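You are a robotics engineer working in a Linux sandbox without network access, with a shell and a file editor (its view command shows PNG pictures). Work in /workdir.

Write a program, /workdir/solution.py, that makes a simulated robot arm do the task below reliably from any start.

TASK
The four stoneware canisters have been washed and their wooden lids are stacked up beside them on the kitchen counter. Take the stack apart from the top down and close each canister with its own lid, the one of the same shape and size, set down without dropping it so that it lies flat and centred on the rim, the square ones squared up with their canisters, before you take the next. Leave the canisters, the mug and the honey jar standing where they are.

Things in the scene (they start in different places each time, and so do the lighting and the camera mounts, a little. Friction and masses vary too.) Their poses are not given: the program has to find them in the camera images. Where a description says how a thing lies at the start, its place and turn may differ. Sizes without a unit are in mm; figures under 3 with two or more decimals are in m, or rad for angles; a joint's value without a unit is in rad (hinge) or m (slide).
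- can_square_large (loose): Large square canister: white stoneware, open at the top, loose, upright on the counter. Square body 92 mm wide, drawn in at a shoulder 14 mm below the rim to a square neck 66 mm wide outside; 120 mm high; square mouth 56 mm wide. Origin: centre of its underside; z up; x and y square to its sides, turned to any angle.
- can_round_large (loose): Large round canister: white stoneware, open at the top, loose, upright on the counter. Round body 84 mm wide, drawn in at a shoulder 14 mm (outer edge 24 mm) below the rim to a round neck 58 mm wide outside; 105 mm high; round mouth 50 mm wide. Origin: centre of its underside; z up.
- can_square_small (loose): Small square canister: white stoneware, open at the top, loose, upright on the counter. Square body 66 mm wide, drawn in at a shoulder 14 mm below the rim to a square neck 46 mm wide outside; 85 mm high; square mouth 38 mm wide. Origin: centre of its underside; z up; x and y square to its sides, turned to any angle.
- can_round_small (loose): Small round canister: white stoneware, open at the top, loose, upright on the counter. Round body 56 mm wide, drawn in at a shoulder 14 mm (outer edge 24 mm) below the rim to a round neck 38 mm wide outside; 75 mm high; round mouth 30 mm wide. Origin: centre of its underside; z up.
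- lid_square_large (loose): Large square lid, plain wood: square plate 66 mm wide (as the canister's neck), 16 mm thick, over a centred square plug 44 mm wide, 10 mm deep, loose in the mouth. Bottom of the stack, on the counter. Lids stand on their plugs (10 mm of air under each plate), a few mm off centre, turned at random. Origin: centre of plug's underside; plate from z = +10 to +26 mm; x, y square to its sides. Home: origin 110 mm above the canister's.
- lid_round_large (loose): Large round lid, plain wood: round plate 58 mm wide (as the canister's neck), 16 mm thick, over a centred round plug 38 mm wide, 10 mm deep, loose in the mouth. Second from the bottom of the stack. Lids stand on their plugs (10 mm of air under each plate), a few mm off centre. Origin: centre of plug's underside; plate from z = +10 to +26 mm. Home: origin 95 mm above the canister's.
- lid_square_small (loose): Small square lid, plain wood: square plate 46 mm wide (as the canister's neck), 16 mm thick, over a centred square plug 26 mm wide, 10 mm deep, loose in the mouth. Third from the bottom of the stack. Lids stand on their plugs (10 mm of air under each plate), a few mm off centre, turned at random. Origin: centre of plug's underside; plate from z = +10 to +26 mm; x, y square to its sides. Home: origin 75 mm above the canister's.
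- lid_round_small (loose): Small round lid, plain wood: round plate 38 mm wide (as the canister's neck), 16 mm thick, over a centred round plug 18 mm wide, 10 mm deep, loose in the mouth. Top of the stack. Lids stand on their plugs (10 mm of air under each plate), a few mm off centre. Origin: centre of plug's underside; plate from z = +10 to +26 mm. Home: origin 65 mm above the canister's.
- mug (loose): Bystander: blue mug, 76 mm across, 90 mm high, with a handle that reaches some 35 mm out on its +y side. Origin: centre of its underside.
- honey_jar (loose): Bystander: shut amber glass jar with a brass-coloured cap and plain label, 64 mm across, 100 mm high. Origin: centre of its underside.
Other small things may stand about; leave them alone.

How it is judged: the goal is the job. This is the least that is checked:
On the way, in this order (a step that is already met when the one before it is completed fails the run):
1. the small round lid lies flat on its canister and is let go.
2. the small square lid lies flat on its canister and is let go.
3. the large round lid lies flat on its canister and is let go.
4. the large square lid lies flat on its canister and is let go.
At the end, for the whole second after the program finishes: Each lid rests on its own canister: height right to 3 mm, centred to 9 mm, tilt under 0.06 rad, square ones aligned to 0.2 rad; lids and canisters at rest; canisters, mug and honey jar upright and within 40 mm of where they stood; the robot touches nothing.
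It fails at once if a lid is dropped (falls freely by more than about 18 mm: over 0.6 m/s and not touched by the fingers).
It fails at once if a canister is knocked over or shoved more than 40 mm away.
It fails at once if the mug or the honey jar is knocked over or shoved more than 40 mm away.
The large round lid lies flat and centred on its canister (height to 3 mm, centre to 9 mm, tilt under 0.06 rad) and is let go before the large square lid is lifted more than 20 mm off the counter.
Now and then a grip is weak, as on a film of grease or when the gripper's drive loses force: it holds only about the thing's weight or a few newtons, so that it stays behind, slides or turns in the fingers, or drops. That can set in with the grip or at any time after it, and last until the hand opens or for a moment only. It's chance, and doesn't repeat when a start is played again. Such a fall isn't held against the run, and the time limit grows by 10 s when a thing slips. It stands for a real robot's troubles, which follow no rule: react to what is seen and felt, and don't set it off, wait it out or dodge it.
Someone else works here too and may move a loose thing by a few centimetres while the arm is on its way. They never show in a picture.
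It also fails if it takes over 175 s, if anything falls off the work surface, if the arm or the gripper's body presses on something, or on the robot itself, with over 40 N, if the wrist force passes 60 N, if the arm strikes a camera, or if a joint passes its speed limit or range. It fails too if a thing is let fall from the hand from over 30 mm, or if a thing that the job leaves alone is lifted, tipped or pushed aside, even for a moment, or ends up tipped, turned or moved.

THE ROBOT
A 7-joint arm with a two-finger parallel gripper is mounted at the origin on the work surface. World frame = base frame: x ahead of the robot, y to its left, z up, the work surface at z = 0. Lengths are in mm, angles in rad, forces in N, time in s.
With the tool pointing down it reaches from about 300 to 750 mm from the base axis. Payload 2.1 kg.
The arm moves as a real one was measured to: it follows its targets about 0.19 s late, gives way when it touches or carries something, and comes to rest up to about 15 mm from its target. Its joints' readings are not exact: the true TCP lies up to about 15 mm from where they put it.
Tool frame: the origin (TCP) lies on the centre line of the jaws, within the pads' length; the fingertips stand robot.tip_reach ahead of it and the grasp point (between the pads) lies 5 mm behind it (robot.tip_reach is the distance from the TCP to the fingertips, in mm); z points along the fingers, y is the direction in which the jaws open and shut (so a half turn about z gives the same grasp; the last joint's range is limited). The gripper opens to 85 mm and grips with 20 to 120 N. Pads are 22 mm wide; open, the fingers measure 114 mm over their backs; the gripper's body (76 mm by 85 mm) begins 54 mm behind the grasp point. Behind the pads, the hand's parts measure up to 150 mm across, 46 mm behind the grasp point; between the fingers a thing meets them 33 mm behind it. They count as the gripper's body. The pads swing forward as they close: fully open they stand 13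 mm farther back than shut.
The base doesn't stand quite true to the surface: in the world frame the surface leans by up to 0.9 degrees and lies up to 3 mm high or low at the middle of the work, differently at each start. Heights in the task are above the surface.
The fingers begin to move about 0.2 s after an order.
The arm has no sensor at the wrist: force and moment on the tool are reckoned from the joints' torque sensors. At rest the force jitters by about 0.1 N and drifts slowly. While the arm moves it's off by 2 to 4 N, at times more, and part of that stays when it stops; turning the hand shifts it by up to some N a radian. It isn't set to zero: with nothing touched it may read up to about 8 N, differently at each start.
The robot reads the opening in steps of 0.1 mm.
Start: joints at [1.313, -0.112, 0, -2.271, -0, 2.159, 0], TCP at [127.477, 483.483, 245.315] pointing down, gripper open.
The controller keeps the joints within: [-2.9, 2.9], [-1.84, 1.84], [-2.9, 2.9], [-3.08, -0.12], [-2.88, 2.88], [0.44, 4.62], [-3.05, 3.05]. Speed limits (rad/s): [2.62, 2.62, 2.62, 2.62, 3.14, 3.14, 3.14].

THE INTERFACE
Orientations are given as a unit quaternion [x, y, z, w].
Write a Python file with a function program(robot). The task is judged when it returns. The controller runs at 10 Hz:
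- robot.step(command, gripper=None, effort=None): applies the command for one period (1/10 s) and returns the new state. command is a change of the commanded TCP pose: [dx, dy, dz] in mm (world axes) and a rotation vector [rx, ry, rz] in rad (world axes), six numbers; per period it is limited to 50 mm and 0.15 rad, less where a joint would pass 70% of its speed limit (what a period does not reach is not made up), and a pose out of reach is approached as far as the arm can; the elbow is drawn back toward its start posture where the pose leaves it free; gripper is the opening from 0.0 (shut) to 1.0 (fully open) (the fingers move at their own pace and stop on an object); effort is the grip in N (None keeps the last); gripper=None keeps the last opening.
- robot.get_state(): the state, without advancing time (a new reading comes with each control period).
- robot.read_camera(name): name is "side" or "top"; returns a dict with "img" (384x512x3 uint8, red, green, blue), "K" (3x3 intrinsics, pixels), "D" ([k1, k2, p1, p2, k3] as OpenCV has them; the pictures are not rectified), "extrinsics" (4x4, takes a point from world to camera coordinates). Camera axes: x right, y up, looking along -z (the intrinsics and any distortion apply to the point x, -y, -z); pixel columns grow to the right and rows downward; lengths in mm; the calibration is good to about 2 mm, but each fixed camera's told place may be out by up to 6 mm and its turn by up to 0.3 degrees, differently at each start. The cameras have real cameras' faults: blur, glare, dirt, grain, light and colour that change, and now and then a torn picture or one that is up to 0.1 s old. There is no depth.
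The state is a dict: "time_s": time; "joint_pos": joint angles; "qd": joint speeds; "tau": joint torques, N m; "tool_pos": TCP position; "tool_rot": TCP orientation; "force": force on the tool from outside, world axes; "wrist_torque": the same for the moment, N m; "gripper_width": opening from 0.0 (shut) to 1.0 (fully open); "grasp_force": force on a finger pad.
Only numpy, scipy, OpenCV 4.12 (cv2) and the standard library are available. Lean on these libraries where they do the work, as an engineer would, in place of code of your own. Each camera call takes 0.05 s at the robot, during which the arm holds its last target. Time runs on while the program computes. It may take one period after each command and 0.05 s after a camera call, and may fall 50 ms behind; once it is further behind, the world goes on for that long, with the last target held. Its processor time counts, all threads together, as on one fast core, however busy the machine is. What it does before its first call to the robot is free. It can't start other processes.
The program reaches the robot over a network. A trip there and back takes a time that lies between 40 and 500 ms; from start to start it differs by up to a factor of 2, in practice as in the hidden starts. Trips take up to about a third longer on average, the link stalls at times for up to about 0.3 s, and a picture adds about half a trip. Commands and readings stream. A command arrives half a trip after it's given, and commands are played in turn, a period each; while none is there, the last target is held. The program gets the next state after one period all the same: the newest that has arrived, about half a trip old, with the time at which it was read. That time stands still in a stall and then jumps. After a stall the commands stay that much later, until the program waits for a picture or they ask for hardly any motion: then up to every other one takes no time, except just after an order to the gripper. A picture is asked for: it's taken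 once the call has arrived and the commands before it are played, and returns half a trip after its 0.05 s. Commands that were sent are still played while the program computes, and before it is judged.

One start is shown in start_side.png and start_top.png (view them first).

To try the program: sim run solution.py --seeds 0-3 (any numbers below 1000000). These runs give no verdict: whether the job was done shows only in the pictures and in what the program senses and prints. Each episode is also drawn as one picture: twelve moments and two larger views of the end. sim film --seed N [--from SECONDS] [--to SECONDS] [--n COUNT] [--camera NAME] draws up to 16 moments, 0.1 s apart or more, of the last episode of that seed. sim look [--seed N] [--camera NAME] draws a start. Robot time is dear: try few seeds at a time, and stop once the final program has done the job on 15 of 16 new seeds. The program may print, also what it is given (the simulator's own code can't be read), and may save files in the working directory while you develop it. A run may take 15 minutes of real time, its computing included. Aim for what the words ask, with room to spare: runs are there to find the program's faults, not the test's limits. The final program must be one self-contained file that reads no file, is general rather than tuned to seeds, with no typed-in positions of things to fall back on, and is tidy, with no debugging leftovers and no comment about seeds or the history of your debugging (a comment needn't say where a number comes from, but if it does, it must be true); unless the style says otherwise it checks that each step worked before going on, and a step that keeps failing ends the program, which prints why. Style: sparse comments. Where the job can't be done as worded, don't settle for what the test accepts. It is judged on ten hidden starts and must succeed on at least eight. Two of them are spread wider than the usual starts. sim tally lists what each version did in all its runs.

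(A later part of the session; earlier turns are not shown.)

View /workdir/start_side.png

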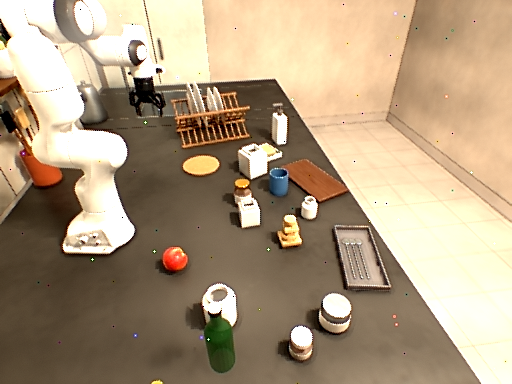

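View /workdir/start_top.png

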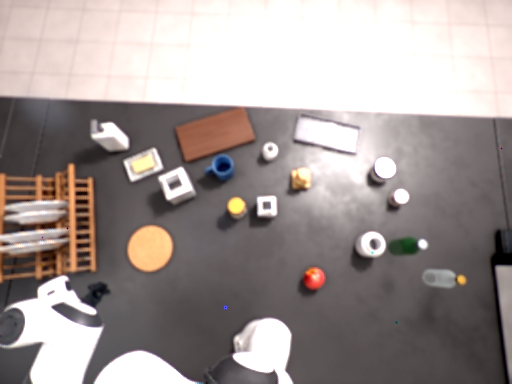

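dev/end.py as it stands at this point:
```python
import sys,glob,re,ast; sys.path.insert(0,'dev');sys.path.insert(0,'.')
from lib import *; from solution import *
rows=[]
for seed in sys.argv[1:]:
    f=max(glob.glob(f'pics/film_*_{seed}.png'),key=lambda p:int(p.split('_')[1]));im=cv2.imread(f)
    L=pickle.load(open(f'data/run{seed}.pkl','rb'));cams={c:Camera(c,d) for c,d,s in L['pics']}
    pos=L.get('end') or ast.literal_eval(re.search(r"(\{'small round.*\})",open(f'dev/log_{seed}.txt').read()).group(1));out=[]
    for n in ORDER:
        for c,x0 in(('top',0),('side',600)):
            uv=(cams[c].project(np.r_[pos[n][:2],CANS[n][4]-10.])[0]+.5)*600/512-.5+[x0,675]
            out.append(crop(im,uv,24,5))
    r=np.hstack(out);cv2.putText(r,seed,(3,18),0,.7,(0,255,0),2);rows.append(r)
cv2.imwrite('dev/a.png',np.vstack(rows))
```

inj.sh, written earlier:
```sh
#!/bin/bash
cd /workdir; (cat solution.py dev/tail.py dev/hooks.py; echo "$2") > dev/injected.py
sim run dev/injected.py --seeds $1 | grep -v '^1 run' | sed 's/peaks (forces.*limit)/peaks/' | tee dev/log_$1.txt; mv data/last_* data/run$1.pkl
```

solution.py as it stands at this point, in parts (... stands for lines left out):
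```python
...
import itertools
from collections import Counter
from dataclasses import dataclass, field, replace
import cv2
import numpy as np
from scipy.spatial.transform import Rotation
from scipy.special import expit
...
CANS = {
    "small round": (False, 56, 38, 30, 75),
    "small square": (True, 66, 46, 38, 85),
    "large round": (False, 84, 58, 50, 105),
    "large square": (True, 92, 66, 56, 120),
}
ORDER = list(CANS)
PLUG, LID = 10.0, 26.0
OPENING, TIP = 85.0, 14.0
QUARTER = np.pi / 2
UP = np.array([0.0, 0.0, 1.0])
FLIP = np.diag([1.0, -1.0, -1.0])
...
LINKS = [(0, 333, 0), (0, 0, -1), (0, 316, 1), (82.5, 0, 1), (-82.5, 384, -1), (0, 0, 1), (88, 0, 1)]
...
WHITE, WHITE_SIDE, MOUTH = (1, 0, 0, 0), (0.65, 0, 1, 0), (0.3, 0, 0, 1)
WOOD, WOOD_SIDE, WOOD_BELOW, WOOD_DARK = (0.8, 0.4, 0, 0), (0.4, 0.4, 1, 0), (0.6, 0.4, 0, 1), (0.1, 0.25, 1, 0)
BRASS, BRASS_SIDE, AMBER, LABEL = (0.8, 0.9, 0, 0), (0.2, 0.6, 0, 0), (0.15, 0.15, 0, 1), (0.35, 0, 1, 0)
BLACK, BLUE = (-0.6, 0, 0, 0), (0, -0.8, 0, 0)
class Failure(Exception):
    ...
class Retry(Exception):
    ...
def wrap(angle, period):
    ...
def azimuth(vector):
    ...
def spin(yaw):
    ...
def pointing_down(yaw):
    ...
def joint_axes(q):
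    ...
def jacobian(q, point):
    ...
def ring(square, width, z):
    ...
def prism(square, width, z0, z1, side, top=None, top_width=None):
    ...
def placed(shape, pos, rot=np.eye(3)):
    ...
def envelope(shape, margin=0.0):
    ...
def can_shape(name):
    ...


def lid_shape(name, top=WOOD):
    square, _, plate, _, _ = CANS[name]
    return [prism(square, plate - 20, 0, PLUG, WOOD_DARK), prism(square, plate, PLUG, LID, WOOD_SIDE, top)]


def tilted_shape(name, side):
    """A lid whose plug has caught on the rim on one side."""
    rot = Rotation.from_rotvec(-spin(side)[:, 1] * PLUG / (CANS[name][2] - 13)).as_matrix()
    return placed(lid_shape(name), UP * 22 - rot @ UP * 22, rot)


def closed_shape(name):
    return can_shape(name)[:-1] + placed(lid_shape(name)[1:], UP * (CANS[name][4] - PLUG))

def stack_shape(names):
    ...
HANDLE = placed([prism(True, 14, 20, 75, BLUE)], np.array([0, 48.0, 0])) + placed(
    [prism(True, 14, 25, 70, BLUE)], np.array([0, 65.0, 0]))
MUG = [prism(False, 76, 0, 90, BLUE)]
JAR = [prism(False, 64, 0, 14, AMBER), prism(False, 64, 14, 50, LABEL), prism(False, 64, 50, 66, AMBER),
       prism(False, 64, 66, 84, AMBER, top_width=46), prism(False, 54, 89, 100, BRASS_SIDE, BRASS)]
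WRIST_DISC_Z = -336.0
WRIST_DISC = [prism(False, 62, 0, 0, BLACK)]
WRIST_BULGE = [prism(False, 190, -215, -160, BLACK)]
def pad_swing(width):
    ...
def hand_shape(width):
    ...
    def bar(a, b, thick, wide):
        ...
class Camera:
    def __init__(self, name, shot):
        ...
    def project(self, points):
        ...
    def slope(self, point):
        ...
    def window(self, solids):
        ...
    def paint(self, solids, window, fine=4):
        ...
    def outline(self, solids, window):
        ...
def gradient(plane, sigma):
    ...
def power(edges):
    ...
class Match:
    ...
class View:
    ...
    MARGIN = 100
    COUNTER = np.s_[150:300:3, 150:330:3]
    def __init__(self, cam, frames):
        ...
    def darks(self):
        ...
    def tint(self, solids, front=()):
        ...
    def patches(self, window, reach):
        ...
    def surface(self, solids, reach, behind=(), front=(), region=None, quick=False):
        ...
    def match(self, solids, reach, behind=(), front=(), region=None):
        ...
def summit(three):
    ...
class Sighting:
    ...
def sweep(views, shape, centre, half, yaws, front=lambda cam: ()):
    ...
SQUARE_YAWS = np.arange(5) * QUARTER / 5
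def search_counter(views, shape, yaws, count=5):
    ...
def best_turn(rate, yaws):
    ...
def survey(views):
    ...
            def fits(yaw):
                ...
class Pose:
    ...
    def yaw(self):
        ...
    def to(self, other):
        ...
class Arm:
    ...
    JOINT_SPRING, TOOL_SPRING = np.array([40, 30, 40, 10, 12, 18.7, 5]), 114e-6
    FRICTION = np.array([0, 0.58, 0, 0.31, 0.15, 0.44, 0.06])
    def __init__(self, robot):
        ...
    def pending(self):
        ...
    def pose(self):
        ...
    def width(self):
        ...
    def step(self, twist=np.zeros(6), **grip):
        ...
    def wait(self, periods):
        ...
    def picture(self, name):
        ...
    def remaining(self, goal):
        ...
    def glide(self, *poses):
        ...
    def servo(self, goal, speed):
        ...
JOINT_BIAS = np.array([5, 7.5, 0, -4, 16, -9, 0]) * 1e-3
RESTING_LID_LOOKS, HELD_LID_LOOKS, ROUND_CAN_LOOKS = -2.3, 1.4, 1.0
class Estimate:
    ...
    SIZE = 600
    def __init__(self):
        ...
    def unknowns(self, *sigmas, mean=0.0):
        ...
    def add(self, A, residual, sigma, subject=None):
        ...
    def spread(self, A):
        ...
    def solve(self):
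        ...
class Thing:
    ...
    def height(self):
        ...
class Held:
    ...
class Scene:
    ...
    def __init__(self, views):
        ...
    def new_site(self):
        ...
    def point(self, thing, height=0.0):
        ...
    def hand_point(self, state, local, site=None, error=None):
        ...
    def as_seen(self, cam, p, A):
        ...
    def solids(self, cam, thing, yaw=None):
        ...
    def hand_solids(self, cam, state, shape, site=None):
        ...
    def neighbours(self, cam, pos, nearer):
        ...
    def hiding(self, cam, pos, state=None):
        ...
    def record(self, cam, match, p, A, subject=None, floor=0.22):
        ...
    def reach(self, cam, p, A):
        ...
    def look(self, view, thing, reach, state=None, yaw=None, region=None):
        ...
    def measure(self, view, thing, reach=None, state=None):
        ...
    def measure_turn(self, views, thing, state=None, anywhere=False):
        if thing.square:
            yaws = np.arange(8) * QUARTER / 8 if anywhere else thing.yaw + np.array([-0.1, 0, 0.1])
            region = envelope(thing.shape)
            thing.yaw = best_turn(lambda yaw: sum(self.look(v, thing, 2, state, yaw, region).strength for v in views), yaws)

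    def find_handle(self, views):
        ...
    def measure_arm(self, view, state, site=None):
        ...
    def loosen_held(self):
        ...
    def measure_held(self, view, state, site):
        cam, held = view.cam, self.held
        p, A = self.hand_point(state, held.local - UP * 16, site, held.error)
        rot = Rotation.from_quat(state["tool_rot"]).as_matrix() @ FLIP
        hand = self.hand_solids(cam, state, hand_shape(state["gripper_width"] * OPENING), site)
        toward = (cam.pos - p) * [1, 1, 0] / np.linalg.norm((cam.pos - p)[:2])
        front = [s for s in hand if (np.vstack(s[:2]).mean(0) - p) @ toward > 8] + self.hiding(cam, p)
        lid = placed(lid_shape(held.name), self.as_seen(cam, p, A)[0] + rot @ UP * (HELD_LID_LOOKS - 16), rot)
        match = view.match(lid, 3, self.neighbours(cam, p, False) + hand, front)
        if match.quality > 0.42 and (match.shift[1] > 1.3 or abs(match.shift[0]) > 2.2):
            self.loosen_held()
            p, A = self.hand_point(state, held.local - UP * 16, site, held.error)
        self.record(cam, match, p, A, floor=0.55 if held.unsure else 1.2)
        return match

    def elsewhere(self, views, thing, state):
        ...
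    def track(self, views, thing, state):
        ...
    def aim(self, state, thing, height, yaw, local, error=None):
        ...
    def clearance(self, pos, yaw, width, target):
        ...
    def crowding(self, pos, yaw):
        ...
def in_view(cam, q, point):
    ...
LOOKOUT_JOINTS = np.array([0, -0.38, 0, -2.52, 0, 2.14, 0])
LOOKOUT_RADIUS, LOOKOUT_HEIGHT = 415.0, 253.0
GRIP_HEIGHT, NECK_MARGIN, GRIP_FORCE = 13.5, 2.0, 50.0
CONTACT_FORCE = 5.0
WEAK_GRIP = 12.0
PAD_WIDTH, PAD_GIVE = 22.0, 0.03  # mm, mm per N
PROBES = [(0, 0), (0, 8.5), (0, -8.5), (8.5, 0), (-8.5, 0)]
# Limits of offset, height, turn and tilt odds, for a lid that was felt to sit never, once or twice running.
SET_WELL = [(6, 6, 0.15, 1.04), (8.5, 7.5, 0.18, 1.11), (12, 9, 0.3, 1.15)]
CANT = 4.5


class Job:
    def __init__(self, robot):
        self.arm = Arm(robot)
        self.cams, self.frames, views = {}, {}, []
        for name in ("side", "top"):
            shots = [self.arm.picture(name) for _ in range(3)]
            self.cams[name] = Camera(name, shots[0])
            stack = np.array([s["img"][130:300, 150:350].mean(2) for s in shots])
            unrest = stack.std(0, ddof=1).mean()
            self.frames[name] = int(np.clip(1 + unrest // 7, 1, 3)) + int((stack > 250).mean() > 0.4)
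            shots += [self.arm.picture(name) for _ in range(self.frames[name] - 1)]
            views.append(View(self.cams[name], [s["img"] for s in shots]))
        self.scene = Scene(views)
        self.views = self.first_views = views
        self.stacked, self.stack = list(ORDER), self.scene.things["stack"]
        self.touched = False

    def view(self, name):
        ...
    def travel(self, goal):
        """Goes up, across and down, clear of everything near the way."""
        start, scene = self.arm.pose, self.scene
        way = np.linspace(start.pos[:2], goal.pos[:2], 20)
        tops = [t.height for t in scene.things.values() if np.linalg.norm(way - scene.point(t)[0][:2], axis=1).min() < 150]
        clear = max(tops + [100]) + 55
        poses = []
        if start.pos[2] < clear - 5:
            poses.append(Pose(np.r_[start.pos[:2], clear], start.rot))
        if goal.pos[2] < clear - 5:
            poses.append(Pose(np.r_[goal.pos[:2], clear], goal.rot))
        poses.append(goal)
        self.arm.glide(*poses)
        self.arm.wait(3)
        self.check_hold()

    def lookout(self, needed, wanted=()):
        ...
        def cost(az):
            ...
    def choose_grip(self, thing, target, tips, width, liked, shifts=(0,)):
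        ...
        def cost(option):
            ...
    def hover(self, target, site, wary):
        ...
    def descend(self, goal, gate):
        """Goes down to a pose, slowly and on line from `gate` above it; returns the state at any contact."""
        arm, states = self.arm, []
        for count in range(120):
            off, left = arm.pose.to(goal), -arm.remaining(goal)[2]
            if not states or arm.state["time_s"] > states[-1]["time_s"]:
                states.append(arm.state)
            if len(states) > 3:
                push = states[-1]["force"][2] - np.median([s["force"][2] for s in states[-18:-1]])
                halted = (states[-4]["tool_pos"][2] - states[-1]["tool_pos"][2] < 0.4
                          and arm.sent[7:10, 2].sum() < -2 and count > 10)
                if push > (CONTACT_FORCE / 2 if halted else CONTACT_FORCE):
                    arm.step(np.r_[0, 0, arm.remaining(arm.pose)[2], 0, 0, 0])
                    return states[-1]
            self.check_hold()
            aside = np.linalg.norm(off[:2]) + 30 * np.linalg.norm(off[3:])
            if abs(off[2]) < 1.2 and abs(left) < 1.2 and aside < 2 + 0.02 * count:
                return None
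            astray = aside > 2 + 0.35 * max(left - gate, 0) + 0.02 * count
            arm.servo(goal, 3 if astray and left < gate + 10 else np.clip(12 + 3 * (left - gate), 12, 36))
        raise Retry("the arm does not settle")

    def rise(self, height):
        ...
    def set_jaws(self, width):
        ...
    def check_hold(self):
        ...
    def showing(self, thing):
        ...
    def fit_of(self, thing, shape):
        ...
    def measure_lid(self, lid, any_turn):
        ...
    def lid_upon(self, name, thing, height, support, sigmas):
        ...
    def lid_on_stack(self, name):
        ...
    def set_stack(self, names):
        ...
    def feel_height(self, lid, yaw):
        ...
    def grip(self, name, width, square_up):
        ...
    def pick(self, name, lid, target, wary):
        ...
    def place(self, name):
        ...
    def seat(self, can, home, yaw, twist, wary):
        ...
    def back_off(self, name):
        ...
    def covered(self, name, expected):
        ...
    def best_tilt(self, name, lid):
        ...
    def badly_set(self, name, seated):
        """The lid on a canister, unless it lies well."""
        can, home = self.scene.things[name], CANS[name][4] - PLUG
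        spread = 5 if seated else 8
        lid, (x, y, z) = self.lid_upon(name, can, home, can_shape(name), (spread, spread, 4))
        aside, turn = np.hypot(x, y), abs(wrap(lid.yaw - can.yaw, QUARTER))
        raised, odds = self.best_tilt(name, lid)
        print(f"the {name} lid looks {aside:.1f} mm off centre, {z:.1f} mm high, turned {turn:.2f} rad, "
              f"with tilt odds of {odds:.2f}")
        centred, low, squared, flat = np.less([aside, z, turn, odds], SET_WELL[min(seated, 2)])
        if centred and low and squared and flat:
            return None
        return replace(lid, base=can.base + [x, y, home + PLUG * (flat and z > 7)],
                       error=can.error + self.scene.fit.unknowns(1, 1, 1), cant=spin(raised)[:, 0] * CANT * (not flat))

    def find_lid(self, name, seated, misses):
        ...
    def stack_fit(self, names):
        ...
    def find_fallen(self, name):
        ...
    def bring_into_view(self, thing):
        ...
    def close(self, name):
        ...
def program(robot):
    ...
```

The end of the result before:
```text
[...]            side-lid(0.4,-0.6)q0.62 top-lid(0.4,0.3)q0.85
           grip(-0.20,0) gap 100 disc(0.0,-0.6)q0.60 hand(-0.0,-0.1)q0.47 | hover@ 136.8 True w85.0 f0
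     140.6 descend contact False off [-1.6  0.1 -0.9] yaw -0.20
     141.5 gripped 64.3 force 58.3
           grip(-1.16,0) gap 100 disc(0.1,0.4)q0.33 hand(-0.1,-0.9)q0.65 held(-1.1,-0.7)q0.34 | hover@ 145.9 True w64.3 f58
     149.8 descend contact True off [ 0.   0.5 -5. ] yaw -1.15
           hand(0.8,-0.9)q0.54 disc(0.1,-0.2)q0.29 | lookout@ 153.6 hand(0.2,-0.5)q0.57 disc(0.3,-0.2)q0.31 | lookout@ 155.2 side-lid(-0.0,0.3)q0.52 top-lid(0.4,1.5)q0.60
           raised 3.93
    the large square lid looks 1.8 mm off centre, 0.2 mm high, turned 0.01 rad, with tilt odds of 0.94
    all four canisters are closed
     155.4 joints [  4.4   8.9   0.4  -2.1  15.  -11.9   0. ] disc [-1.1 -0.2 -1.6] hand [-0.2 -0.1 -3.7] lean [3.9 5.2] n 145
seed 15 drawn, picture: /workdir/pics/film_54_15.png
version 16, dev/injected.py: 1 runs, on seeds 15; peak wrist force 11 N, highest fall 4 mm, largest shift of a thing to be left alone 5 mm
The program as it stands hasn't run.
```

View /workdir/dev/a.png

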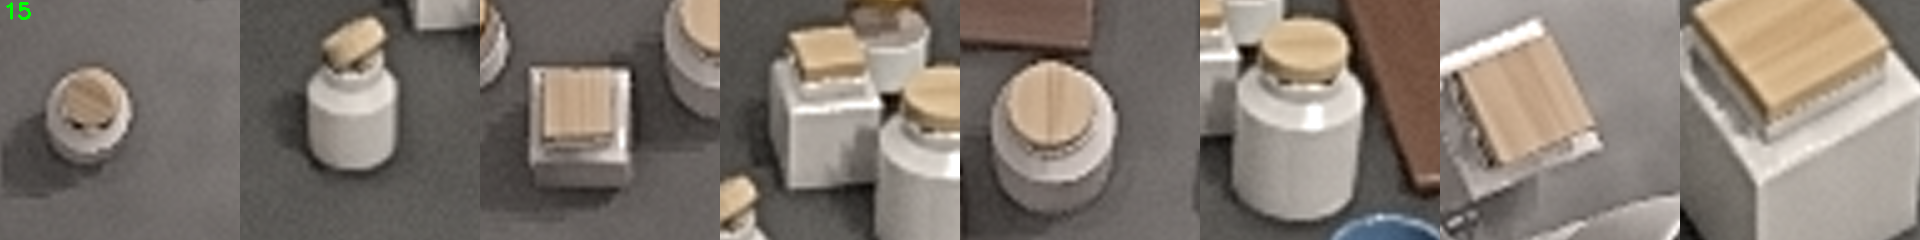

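```bash
cd /workdir && cat > dev/p23.py <<'E'
s=open('solution.py').read()
def rep(a,b):
    global s
    assert s.count(a)==1,(s.count(a),a); s=s.replace(a,b)
rep('''def tilted_shape(name, side):
    """A lid whose plug has caught on the rim on one side."""
    rot = Rotation.from_rotvec(-spin(side)[:, 1] * PLUG / (CANS[name][2] - 13)).as_matrix()
''','''def caught_tilt(name):
    """The tilt of a lid whose plug has caught on the rim on one side."""
    return PLUG / (CANS[name][2] - 13)


def tilted_shape(name, side):
    rot = Rotation.from_rotvec(-spin(side)[:, 1] * caught_tilt(name)).as_matrix()
''')
rep('''
CANT = 4.5''','')
rep('''        return replace(lid, base=can.base + [x, y, home + PLUG * (flat and z > 7)],
                       error=can.error + self.scene.fit.unknowns(1, 1, 1), cant=spin(raised)[:, 0] * CANT * (not flat))
''','''        cant = spin(raised)[:, 0] * (0 if flat else 19 * caught_tilt(name))
        return replace(lid, base=can.base + [x, y, home + PLUG * (flat and z > 7)], cant=cant,
                       error=can.error + self.scene.fit.unknowns(1, 1, 1))
''')
rep("(6, 6, 0.15, 1.04)","(6, 6, 0.15, 1.025)")
open('solution.py','w').write(s)
E
python3 dev/p23.py; python3 - <<'E'
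import pickle,sys,cv2,numpy as np
sys.path.insert(0,'.')
from solution import *
L=pickle.load(open('data/run20.pkl','rb'))
c,d,s=[p for p in L['pics'] if p[0]=='top'][0];cam=Camera(c,d);im=cv2.resize(d['img'][...,::-1],None,fx=2,fy=2)
for x in range(400,750,100):
  for y in range(-400,401,100):
    u=(cam.project(np.array([x,y,0.]))[0]*2).astype(int);cv2.circle(im,tuple(u),2,(0,0,255),-1);cv2.putText(im,f'{x//100},{y//100}',tuple(u),0,.35,(0,0,255))
cv2.imwrite('dev/a.png',im)
E
```

View /workdir/dev/a.png

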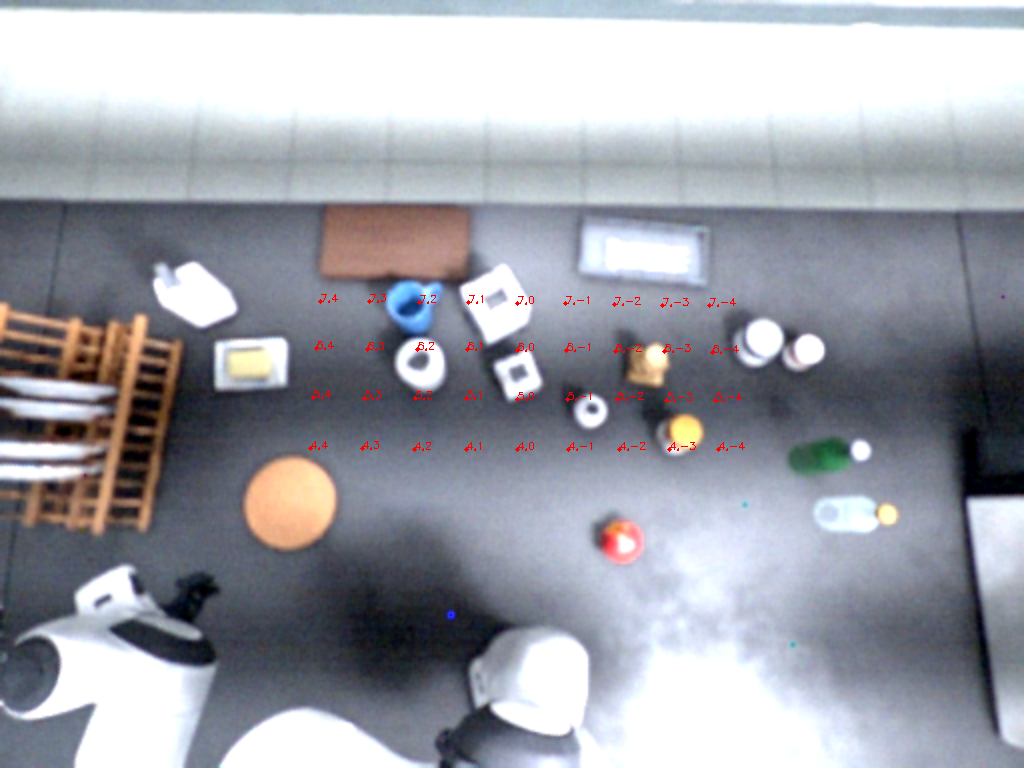

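```bash
cd /workdir && dev/inj.sh 20 "FAULTS={'small round':'late','small square':'fall','large square':'fall'};LATE=(22,-20);SPOT=(430,90)"; sim tally | tail -2; python3 dev/end.py 20
```

View /workdir/dev/a.png

```text
seed 20: ran (164.42 s, 6.77 s of it while the program computed)
  peaks: {'wrist_N': 13.34, 'joint_speed': 0.55}
  printed:
       5.1 frames {'side': 1, 'top': 3} {'small round': [472, -134], 'small square': [539, 5], 'large round': [558, 189], 'large square': [676, 48], 'stack': [565, -252], 'mug': [674, 216], 'jar': [427, -300]}
           side-lid(-0.1,-0.3)q0.63 top-lid(-0.4,-0.2)q0.60
           grip(0.00,0) gap 88 disc(0.7,-1.0)q0.54 hand(0.5,1.9)q0.62 | hover@  10.1 True w63.9 f0
      13.2 descend contact True off [-0.6  0.5 -7.7] yaw 0.01
           touch residual 3.0 +- 1.9
      16.8 descend contact False off [ 0.1 -0.7 -0.8] yaw 0.01
      17.7 gripped 35.6 force 49.8
    >>> inject late small round
           grip(1.57,0) gap 82 disc(-0.5,-0.3)q0.54 hand(-0.2,0.1)q0.73 held(-0.1,-1.0)q0.52 | hover@  22.0 True w35.6 f50
      25.9 descend contact True off [-0.4  0.3 -7.4] yaw 1.58
    the small round lid has not found its canister; looking again
    the small round has moved
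           hand(0.1,-0.4)q0.67 disc(-0.3,0.1)q0.41 | lookout@  29.4 grip(1.57,0) gap 82 disc(-0.2,-0.3)q0.58 hand(-0.2,0.1)q0.67 held(0.0,-1.0)q0.52 | hover@  32.3 True w35.6 f50
      36.1 descend contact True off [-0.1  0.  -7.8] yaw 1.58
           touch residual 0.3 +- 1.1
           hand(-0.1,0.3)q0.67 disc(0.0,0.0)q0.41 | lookout@  40.2 side-lid(0.2,-0.1)q0.82 top-lid(0.1,0.0)q0.84
           raised 0.00
    the small round lid looks 0.5 mm off centre, 0.4 mm high, turned 0.00 rad, with tilt odds of 0.93
           side-lid(0.2,-0.1)q0.70 top-lid(-0.3,-0.2)q0.87
           grip(0.40,0) gap 62 disc(-0.1,-0.4)q0.48 hand(0.2,0.1)q0.62 | hover@  43.6 True w72.0 f0
      46.7 descend contact False off [ 0.3  0.4 -1.2] yaw 0.40
      47.9 gripped 45.5 force 11.4
    the grip on the small square lid is weak
      49.5 gripped 44.5 force 51.7
    >>> inject fall small square
      55.0 descend contact True off [ -1.5   0.3 -10.2] yaw 0.41
      57.5 gripped 0.1 force 0.0
    small square lid: the lid slipped out of the fingers
    the small square lid has fallen to [435.  83.]
           grip(1.97,0) gap 31 hand(-0.8,-0.7)q0.48 disc(-1.0,0.4)q0.48 | lookout@  65.5 fit[small square,3]=0.63 fit[small square,3]=0.72 fit[stack,4]=0.67 fit[stack,1]=0.53 fit[stack,6]=0.53 fit[stack,1]=0.32 side-lid(-0.6,-0.6)q0.69 top-lid(-1.9,0.2)q0.68 fit[small square lid,2]=0.60 fit[small square lid,2]=0.69 grip(0.37,0) gap 23 disc(-0.0,-0.5)q0.67 hand(0.1,0.5)q0.61 | hover@  70.4 True w72.0 f0
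      73.0 descend contact True off [ -1.3  -0.  -10.2] yaw 0.38
           touch residual 0.0 +- 1.7
      76.6 descend contact False off [-0.1 -0.5 -0.5] yaw 0.38
      77.5 gripped 44.5 force 52.8
    the grip on the small square lid gave way
           grip(-1.17,0) gap 30 disc(-0.3,-0.5)q0.64 hand(0.3,-0.7)q0.55 held(0.8,1.6)q0.45 | hover@  82.2 True w45.7 f4
      85.5 descend contact False off [-0.3 -0.3 -1.1] yaw -1.17
           hand(-0.2,0.1)q0.52 disc(0.1,0.1)q0.47 | lookout@  90.2 side-lid(-0.0,-0.0)q0.67 top-lid(-0.2,-0.4)q0.92
           raised 0.79
    the small square lid looks 1.0 mm off centre, -0.2 mm high, turned 0.04 rad, with tilt odds of 0.97
           side-lid(-0.2,-0.2)q0.63 top-lid(-0.2,0.5)q0.92
           grip(0.00,0) gap 65 disc(-0.1,-0.1)q0.53 hand(0.0,-0.1)q0.67 | hover@  94.5 True w84.1 f0
      98.0 descend contact False off [-0.2  0.3 -1.2] yaw 0.00
      98.9 gripped 55.7 force 53.1
           grip(1.57,0) gap 31 disc(-0.0,0.1)q0.47 hand(-0.1,0.3)q0.53 held(-0.2,0.2)q0.48 | hover@ 103.2 True w55.7 f53
     106.6 descend contact True off [-1.4  0.6 -8.3] yaw 1.57
           touch residual -0.0 +- 1.4
           hand(-0.2,-0.6)q0.42 disc(0.0,0.0)q0.46 | lookout@ 110.9 side-lid(0.4,-0.1)q0.60 top-lid(-0.8,-1.0)q0.88
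           raised 0.79
    the large round lid looks 4.3 mm off centre, -1.2 mm high, turned 0.00 rad, with tilt odds of 0.96
           side-lid(0.2,-0.5)q0.67 top-lid(-0.0,-0.2)q0.89
           grip(-0.14,0) gap 64 disc(-0.1,-0.4)q0.56 hand(0.1,-0.2)q0.59 | hover@ 115.5 True w85.0 f0
     118.7 descend contact False off [-0.2 -0.2 -1.1] yaw -0.14
     119.6 gripped 64.2 force 58.4
    >>> inject fall large square
     125.5 descend contact True off [ -1.7   0.  -10.5] yaw 0.41
     128.3 gripped 0.0 force 0.0
    large square lid: the lid slipped out of the fingers
    the large square lid has fallen to [432.  83.]
           grip(-1.04,0) gap 66 hand(-0.0,0.2)q0.38 disc(-0.1,0.1)q0.54 | lookout@ 135.6 fit[large square,3]=0.46 fit[large square,3]=0.58 fit[stack,2]=0.02 fit[stack,1]=0.02 hand(-0.4,0.5)q0.50 disc(-0.1,0.2)q0.51 | lookout@ 138.7 side-lid(-0.1,-0.6)q0.76 top-lid(-1.6,-0.0)q0.81 fit[large square lid,2]=0.65 fit[large square lid,2]=0.78 grip(0.39,0) gap 21 disc(0.3,-0.2)q0.63 hand(0.0,0.3)q0.61 | hover@ 143.4 True w85.0 f0
     146.3 descend contact True off [-1.1 -0.6 -9.9] yaw 0.40
           touch residual 0.3 +- 1.5
     149.5 descend contact False off [-0.3 -0.6 -1.1] yaw 0.40
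     150.3 gripped 64.2 force 58.0
           grip(-1.04,0) gap 66 disc(0.1,-0.8)q0.69 hand(0.4,0.5)q0.61 held(0.3,1.6)q0.45 | hover@ 154.4 True w64.2 f58
     158.3 descend contact True off [-0.6  0.6 -5.5] yaw -1.04
           hand(0.1,0.1)q0.47 disc(-0.1,0.1)q0.53 | lookout@ 162.7 side-lid(0.9,-0.1)q0.68 top-lid(-0.0,-1.0)q0.81
           raised 0.79
    the large square lid looks 3.5 mm off centre, 0.2 mm high, turned 0.00 rad, with tilt odds of 0.86
    all four canisters are closed
     162.9 joints [  5.8   9.   -0.7  -3.   12.4 -11.4  -0. ] disc [-1.1 -0.7 -1.1] hand [ 0.1  0.1 -3. ] lean [ -1.4 -10.2] n 139
seed 20 drawn, picture: /workdir/pics/film_55_20.png
version 17, dev/injected.py: 1 runs, on seeds 20; peak wrist force 13 N, highest fall 0 mm, largest shift of a thing to be left alone 0 mm
The program as it stands hasn't run.
```

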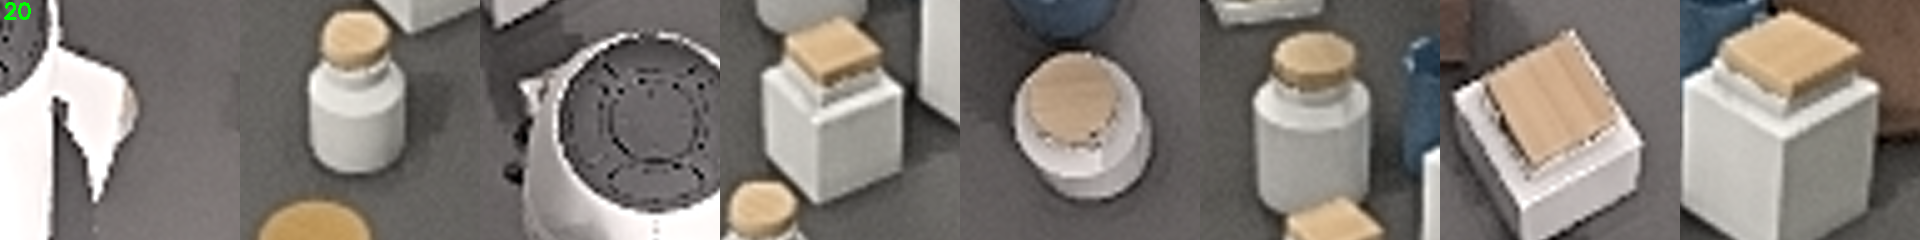

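```bash
cd /workdir && cat > dev/p24.py <<'E'
s=open('solution.py').read()
def rep(a,b):
    global s
    assert s.count(a)==1,(s.count(a),a); s=s.replace(a,b)
rep("match.shift[1] > 1.3 or","match.shift[1] > 1.8 or")
rep('''        raise Retry("the arm does not settle")''','''        raise (Failure if self.scene.held else Retry)("the arm does not settle")''')
rep('''            thing.yaw = best_turn(lambda yaw: sum(self.look(v, thing, 2, state, yaw, region).strength for v in views), yaws)''',
'''            thing.yaw = best_turn(
                lambda yaw: sum(self.look(v, thing, 2, state, yaw, region).strength for v in views), yaws)''')
rep('''        tops = [t.height for t in scene.things.values() if np.linalg.norm(way - scene.point(t)[0][:2], axis=1).min() < 150]''',
'''        tops = [t.height for t in scene.things.values()
                if np.linalg.norm(way - scene.point(t)[0][:2], axis=1).min() < 150]''')
rep('''        self.views = self.first_views = views
''','''        print("found", ", ".join(f"{t.name} at ({t.base[0]:.0f}, {t.base[1]:.0f})" for t in self.scene.things.values()))
        self.views = self.first_views = views
''')
open('solution.py','w').write(s)
E
python3 dev/p24.py; awk 'length>120{print FILENAME": "FNR}' solution.py; python3 -m pyflakes solution.py 2>&1 | head; python3 - <<'E'
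import ast,re
src=open('/workdir/solution.py').read();t=ast.parse(src)
names=set()
for n in ast.walk(t):
    if isinstance(n,(ast.FunctionDef,ast.ClassDef)): names.add(n.name)
    if isinstance(n,ast.Name) and isinstance(n.ctx,ast.Store): names.add(n.id)
    if isinstance(n,ast.Attribute) and isinstance(n.ctx,ast.Store): names.add(n.attr)
    if isinstance(n,ast.arg): names.add(n.arg)
print([n for n in names if len(re.findall(r'\b'+n+r'\b',src))<2])
for f in ast.walk(t):
    if isinstance(f,ast.FunctionDef):
        st={n.id for n in ast.walk(f) if isinstance(n,ast.Name) and isinstance(n.ctx,ast.Store)}|{a.arg for a in f.args.args}
        ld={n.id for n in ast.walk(f) if isinstance(n,ast.Name) and isinstance(n.ctx,ast.Load)}
        if st-ld-{'_','self'}: print(f.name,st-ld)
E
sed -n '/^LOOKOUT_JOINTS/,/^class Job/p;/def grip/,$p' solution.py
```

```text
['program']
LOOKOUT_JOINTS = np.array([0, -0.38, 0, -2.52, 0, 2.14, 0])
LOOKOUT_RADIUS, LOOKOUT_HEIGHT = 415.0, 253.0
GRIP_HEIGHT, NECK_MARGIN, GRIP_FORCE = 13.5, 2.0, 50.0
CONTACT_FORCE = 5.0
WEAK_GRIP = 12.0
PAD_WIDTH, PAD_GIVE = 22.0, 0.03  # mm, mm per N
PROBES = [(0, 0), (0, 8.5), (0, -8.5), (8.5, 0), (-8.5, 0)]
# Limits of offset, height, turn and tilt odds, for a lid that was felt to sit never, once or twice running.
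SET_WELL = [(6, 6, 0.15, 1.025), (8.5, 7.5, 0.18, 1.11), (12, 9, 0.3, 1.15)]


class Job:
    def grip(self, name, width, square_up):
        """Closes on a lid, again if the grip is weak or a square lid sits crooked between the pads."""
        arm, plate = self.arm, CANS[name][2]
        sense, before = 1, np.inf
        for tries_left in (3, 2, 1, 0):
            self.set_jaws(0)
            force = arm.weakest_grip = arm.state["grasp_force"]
            excess = arm.width + PAD_GIVE * force - plate
            if not -4 < excess < (8 if CANS[name][0] else 4):
                raise Retry(f"the fingers closed to {arm.width:.1f} mm on a {plate} mm lid")
            crooked = square_up and excess > (0.5 if tries_left else 2)
            if not crooked and (force >= WEAK_GRIP or not tries_left):
                return
            print(f"the grip on the {name} lid is {'crooked' if crooked else 'weak'}")
            self.set_jaws(width)
            if crooked:
                sense, before = (sense if excess < before - 0.3 else -sense), excess
                pose = arm.pose
                arm.glide(Pose(pose.pos, spin(sense * (0.05 + excess / PAD_WIDTH)) @ pose.rot))
                arm.wait(2)
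        raise Retry("the lid does not square up between the pads")

    def pick(self, name, lid, target, wary):
        scene, arm = self.scene, self.arm
        square, _, plate, _, _ = CANS[name]
        width, height = min(plate + 26, OPENING), GRIP_HEIGHT + NECK_MARGIN * (target.name == name)
        shifts = np.linspace(-1, 1, 5) * (plate / 2 - 17) if square else (0,)
        yaw, shift = self.choose_grip(lid, target, height, width, azimuth(lid.cant), shifts)
        tips = np.array([-shift, 0, TIP - pad_swing(plate)])
        arm.step(gripper=width / OPENING, effort=GRIP_FORCE)
        self.travel(scene.aim(arm.state, lid, LID + 45, yaw, tips))
        if not self.hover(target, lid.site, wary):
            raise Retry("the lid is no longer where it was")
        if not self.touched:
            self.feel_height(lid, yaw)
            self.set_jaws(width)
        if self.descend(scene.aim(arm.state, lid, height, yaw, tips), 10):
            raise Retry("the fingers met something on the way down")
        self.grip(name, width, square and not any(lid.cant))
        scene.held = held = Held(name, tips + UP * height, scene.fit.unknowns(6, 0.4, 4),
                                 arm.pose.rot.T @ lid.cant, any(lid.cant))
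        (p, A), (q, B) = scene.hand_point(arm.state, held.local, lid.site, held.error), scene.point(lid)
        axes = arm.pose.rot.T[[0, 2]]
        scene.fit.add(axes @ (A - B), axes @ (q - p), 0.6)
        scene.fit.solve()

    def place(self, name):
        """Sets the held lid on its canister; says whether it was felt to sit, in a firm grip."""
        scene, arm, held = self.scene, self.arm, self.scene.held
        plate, home = CANS[name][2], CANS[name][4] - PLUG
        width = min(plate + 30, OPENING)
        can = scene.things[name]
        for attempt in range(4):
            wary = attempt % 2 == 0
            yaw, _ = self.choose_grip(can, can, home + GRIP_HEIGHT, width, QUARTER)
            self.travel(scene.aim(arm.state, can, home + 48, yaw, held.local, held.error))
            if self.hover(can, can.site, wary) and self.seat(can, home, yaw, attempt * QUARTER / 2, wary):
                self.set_jaws(width)
                scene.held = None
                return not held.unsure
            print(f"the {name} lid has not found its canister; looking again")
            self.lookout([can])
        raise Failure(f"the {name} lid does not go into its canister")

    def seat(self, can, home, yaw, twist, wary):
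        """Lowers the lid until it bears. A plug that lands on the rim stops 10 mm high: then it tries beside."""
        scene, arm, held = self.scene, self.arm, self.scene.held
        probes, heights = list(PROBES), {}
        while probes:
            probe = probes.pop(0)
            goal = scene.aim(arm.state, can, home - 8, yaw, held.local + held.cant, held.error)
            goal.pos += spin(twist)[:, :2] @ probe
            if heights:
                self.rise(17)
                arm.wait(2)
                arm.glide(Pose(np.r_[goal.pos[:2], arm.pose.pos[2] - arm.remaining(arm.pose)[2]], goal.rot))
            contact = self.descend(goal, 8 + PLUG + 2)
            if wary and not heights and scene.elsewhere([self.view("side")], can, arm.state):
                return False
            p, A = scene.hand_point(contact or arm.state, held.local, can.site, held.error)
            q, B = scene.point(can, home)
            high = p[2] - q[2]
            # In a weak grip the lid gives way instead of stopping the hand.
            held.unsure |= high < -2.7 or arm.weakest_grip < WEAK_GRIP
            if high < max([9.0 if held.cant.any() else 4.0] + [h - 6.5 for h in heights.values()]):
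                if high < 4 and not held.unsure:
                    scene.fit.add((A - B)[2], -high, 0.7)
                    scene.fit.solve()
                return True
            print(f"the {held.name} lid bears {high:.1f} mm high")
            if high > 25:
                return False
            again = probe in heights
            heights[probe] = high
            lowest = min(heights, key=heights.get)
            if heights[lowest] < high - 6.5 and not again:
                probes.insert(0, lowest)
        return False

    def back_off(self, name):
        """Lets go of whatever is between the fingers and lifts the hand clear."""
        self.scene.held = None
        self.set_jaws(min(CANS[name][2] + 26, OPENING))
        self.rise(30)

    def covered(self, name, expected):
        """Whether a canister looks closed rather than open."""
        can = self.scene.things[name]
        plate = replace(can, shape=closed_shape(name)[-1:])
        for view in self.showing(can):
            before = next(v for v in self.first_views if v.cam is view.cam)
            solids, hiding = self.scene.solids(view.cam, plate), self.scene.hiding(view.cam, can.base)
            if view.tint(solids, hiding) > max(before.tint(solids, hiding), 0) + 0.08:
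                return True
        return self.fit_of(can, closed_shape(name)) > self.fit_of(can, can_shape(name)) - (0.05 if expected else 0)

    def best_tilt(self, name, lid):
        """The side on which a lid is most likely raised, and how much better than flat that fits the side view."""
        views, region = self.showing(lid), envelope(lid.shape, 3)
        sides = np.arange(8) * np.pi / 4
        shapes = [lid.shape] + [tilted_shape(name, side - lid.yaw) for side in sides]
        fits = {v.cam.name: np.array([self.scene.look(v, replace(lid, shape=shape), 2, self.arm.state, region=region)
                                      .strength + 1 for shape in shapes]) for v in views}
        if "side" not in fits:
            return 0.0, 1.0
        return sides[sum(fits.values())[1:].argmax()], fits["side"][1:].max() / fits["side"][0]

    def badly_set(self, name, seated):
        """The lid on a canister, unless it lies well."""
        can, home = self.scene.things[name], CANS[name][4] - PLUG
        spread = 5 if seated else 8
        lid, (x, y, z) = self.lid_upon(name, can, home, can_shape(name), (spread, spread, 4))
        aside, turn = np.hypot(x, y), abs(wrap(lid.yaw - can.yaw, QUARTER))
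        raised, odds = self.best_tilt(name, lid)
        print(f"the {name} lid looks {aside:.1f} mm off centre, {z:.1f} mm high, turned {turn:.2f} rad, "
              f"with tilt odds of {odds:.2f}")
        centred, low, squared, flat = np.less([aside, z, turn, odds], SET_WELL[min(seated, 2)])
        if centred and low and squared and flat:
            return None
        cant = spin(raised)[:, 0] * (0 if flat else 19 * caught_tilt(name))
        return replace(lid, base=can.base + [x, y, home + PLUG * (flat and z > 7)], cant=cant,
                       error=can.error + self.scene.fit.unknowns(1, 1, 1))

    def find_lid(self, name, seated, misses):
        """Where a lid is now, and the thing it lies on or is; None once it lies well on its canister."""
        scene, rest = self.scene, ORDER[ORDER.index(name):]
        can = scene.things[name]
        self.lookout([can] + [self.stack] * (len(rest) > 1 or not seated), [scene.things[n] for n in rest[1:2]])
        self.bring_into_view(can)
        if self.covered(name, seated):
            lid = self.badly_set(name, seated)
            can.shape = closed_shape(name)
            return lid and (lid, can)
        can.shape = can_shape(name)
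        self.bring_into_view(self.stack)
        without = self.stack_fit(rest[1:]) if rest[1:] else 0.25
        if self.stack_fit(rest) < without or misses > 1:
            self.set_stack(rest[1:])
            fallen = self.find_fallen(name)
            if fallen:
                return fallen, fallen
            if misses > 1:
                raise Failure(f"the {name} lid is lost")
            self.bring_into_view(self.stack)
        self.set_stack(rest)
        return self.lid_on_stack(name), self.stack

    def stack_fit(self, names):
        shape = stack_shape(names)
        return (self.fit_of(self.stack, shape) + self.fit_of(self.stack, shape[-1:])) / 2

    def find_fallen(self, name):
        """Searches the counter for a lid that was not there at the start."""
        scene, square = self.scene, CANS[name][0]
        shape = lid_shape(name)
        for _ in range(2):
            views, taken = self.views, [scene.point(t)[0] for t in scene.things.values()]
            top, before = views[1], self.first_views[1]
            for s in search_counter(views, shape, SQUARE_YAWS if square else [0.0], 16):
                solids = placed(shape, s.pos, spin(s.yaw))
                now = top.match(solids, 2).quality
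                vacated = np.linalg.norm(s.pos - self.stack.base) < 50
                if (now > 0.35 and (vacated or before.match(solids, 2).quality < 0.6 * now)
                        and all(np.linalg.norm(s.pos - p) > 45 for p in taken)
                        and in_view(top.cam, self.arm.state["joint_pos"], s.pos)):
                    lid = Thing(f"{name} lid", shape, s.pos, s.yaw, scene.fit.unknowns(8, 8, 5), scene.new_site(),
                                square, looks=RESTING_LID_LOOKS)
                    self.measure_lid(lid, any_turn=True)
                    if self.fit_of(lid, placed(shape[::-1], UP * LID, FLIP)) > 1.15 * self.fit_of(lid, shape):
                        raise Failure(f"the {name} lid lies upside down")
                    print(f"the {name} lid has fallen to {s.pos[:2].round()}")
                    self.touched = False
                    return lid
            self.lookout([replace(self.stack, base=self.arm.pose.pos * [1.2, 1.2, 0])])
        return None

    def bring_into_view(self, thing):
        if not any(v.cam.name == "top" for v in self.showing(thing)):
            self.lookout([thing])

    def close(self, name):
        can = self.scene.things[name]
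        self.bring_into_view(self.stack)
        found, wary, seated, misses = (self.lid_on_stack(name), self.stack), True, 0, 0
        for _ in range(6):
            try:
                self.pick(name, *found, wary)
                self.set_stack(ORDER[ORDER.index(name) + 1:])
                can.shape, wary, misses = can_shape(name), True, 0
                seated = seated + 1 if self.place(name) else 0
                can.shape = closed_shape(name)
            except Retry as why:
                print(f"{name} lid: {why}")
                seated = 0
                if not self.scene.held:
                    wary, misses = not wary, misses + 1
                self.back_off(name)
            found = self.find_lid(name, seated, misses)
            if not found:
                return
        raise Failure(f"the {name} lid is still not on its canister after six tries")


def program(robot):
    try:
        job = Job(robot)
        for name in ORDER:
            job.close(name)
        print("all four canisters are closed")
    except Failure as why:
        print(f"stopped: {why}")
```

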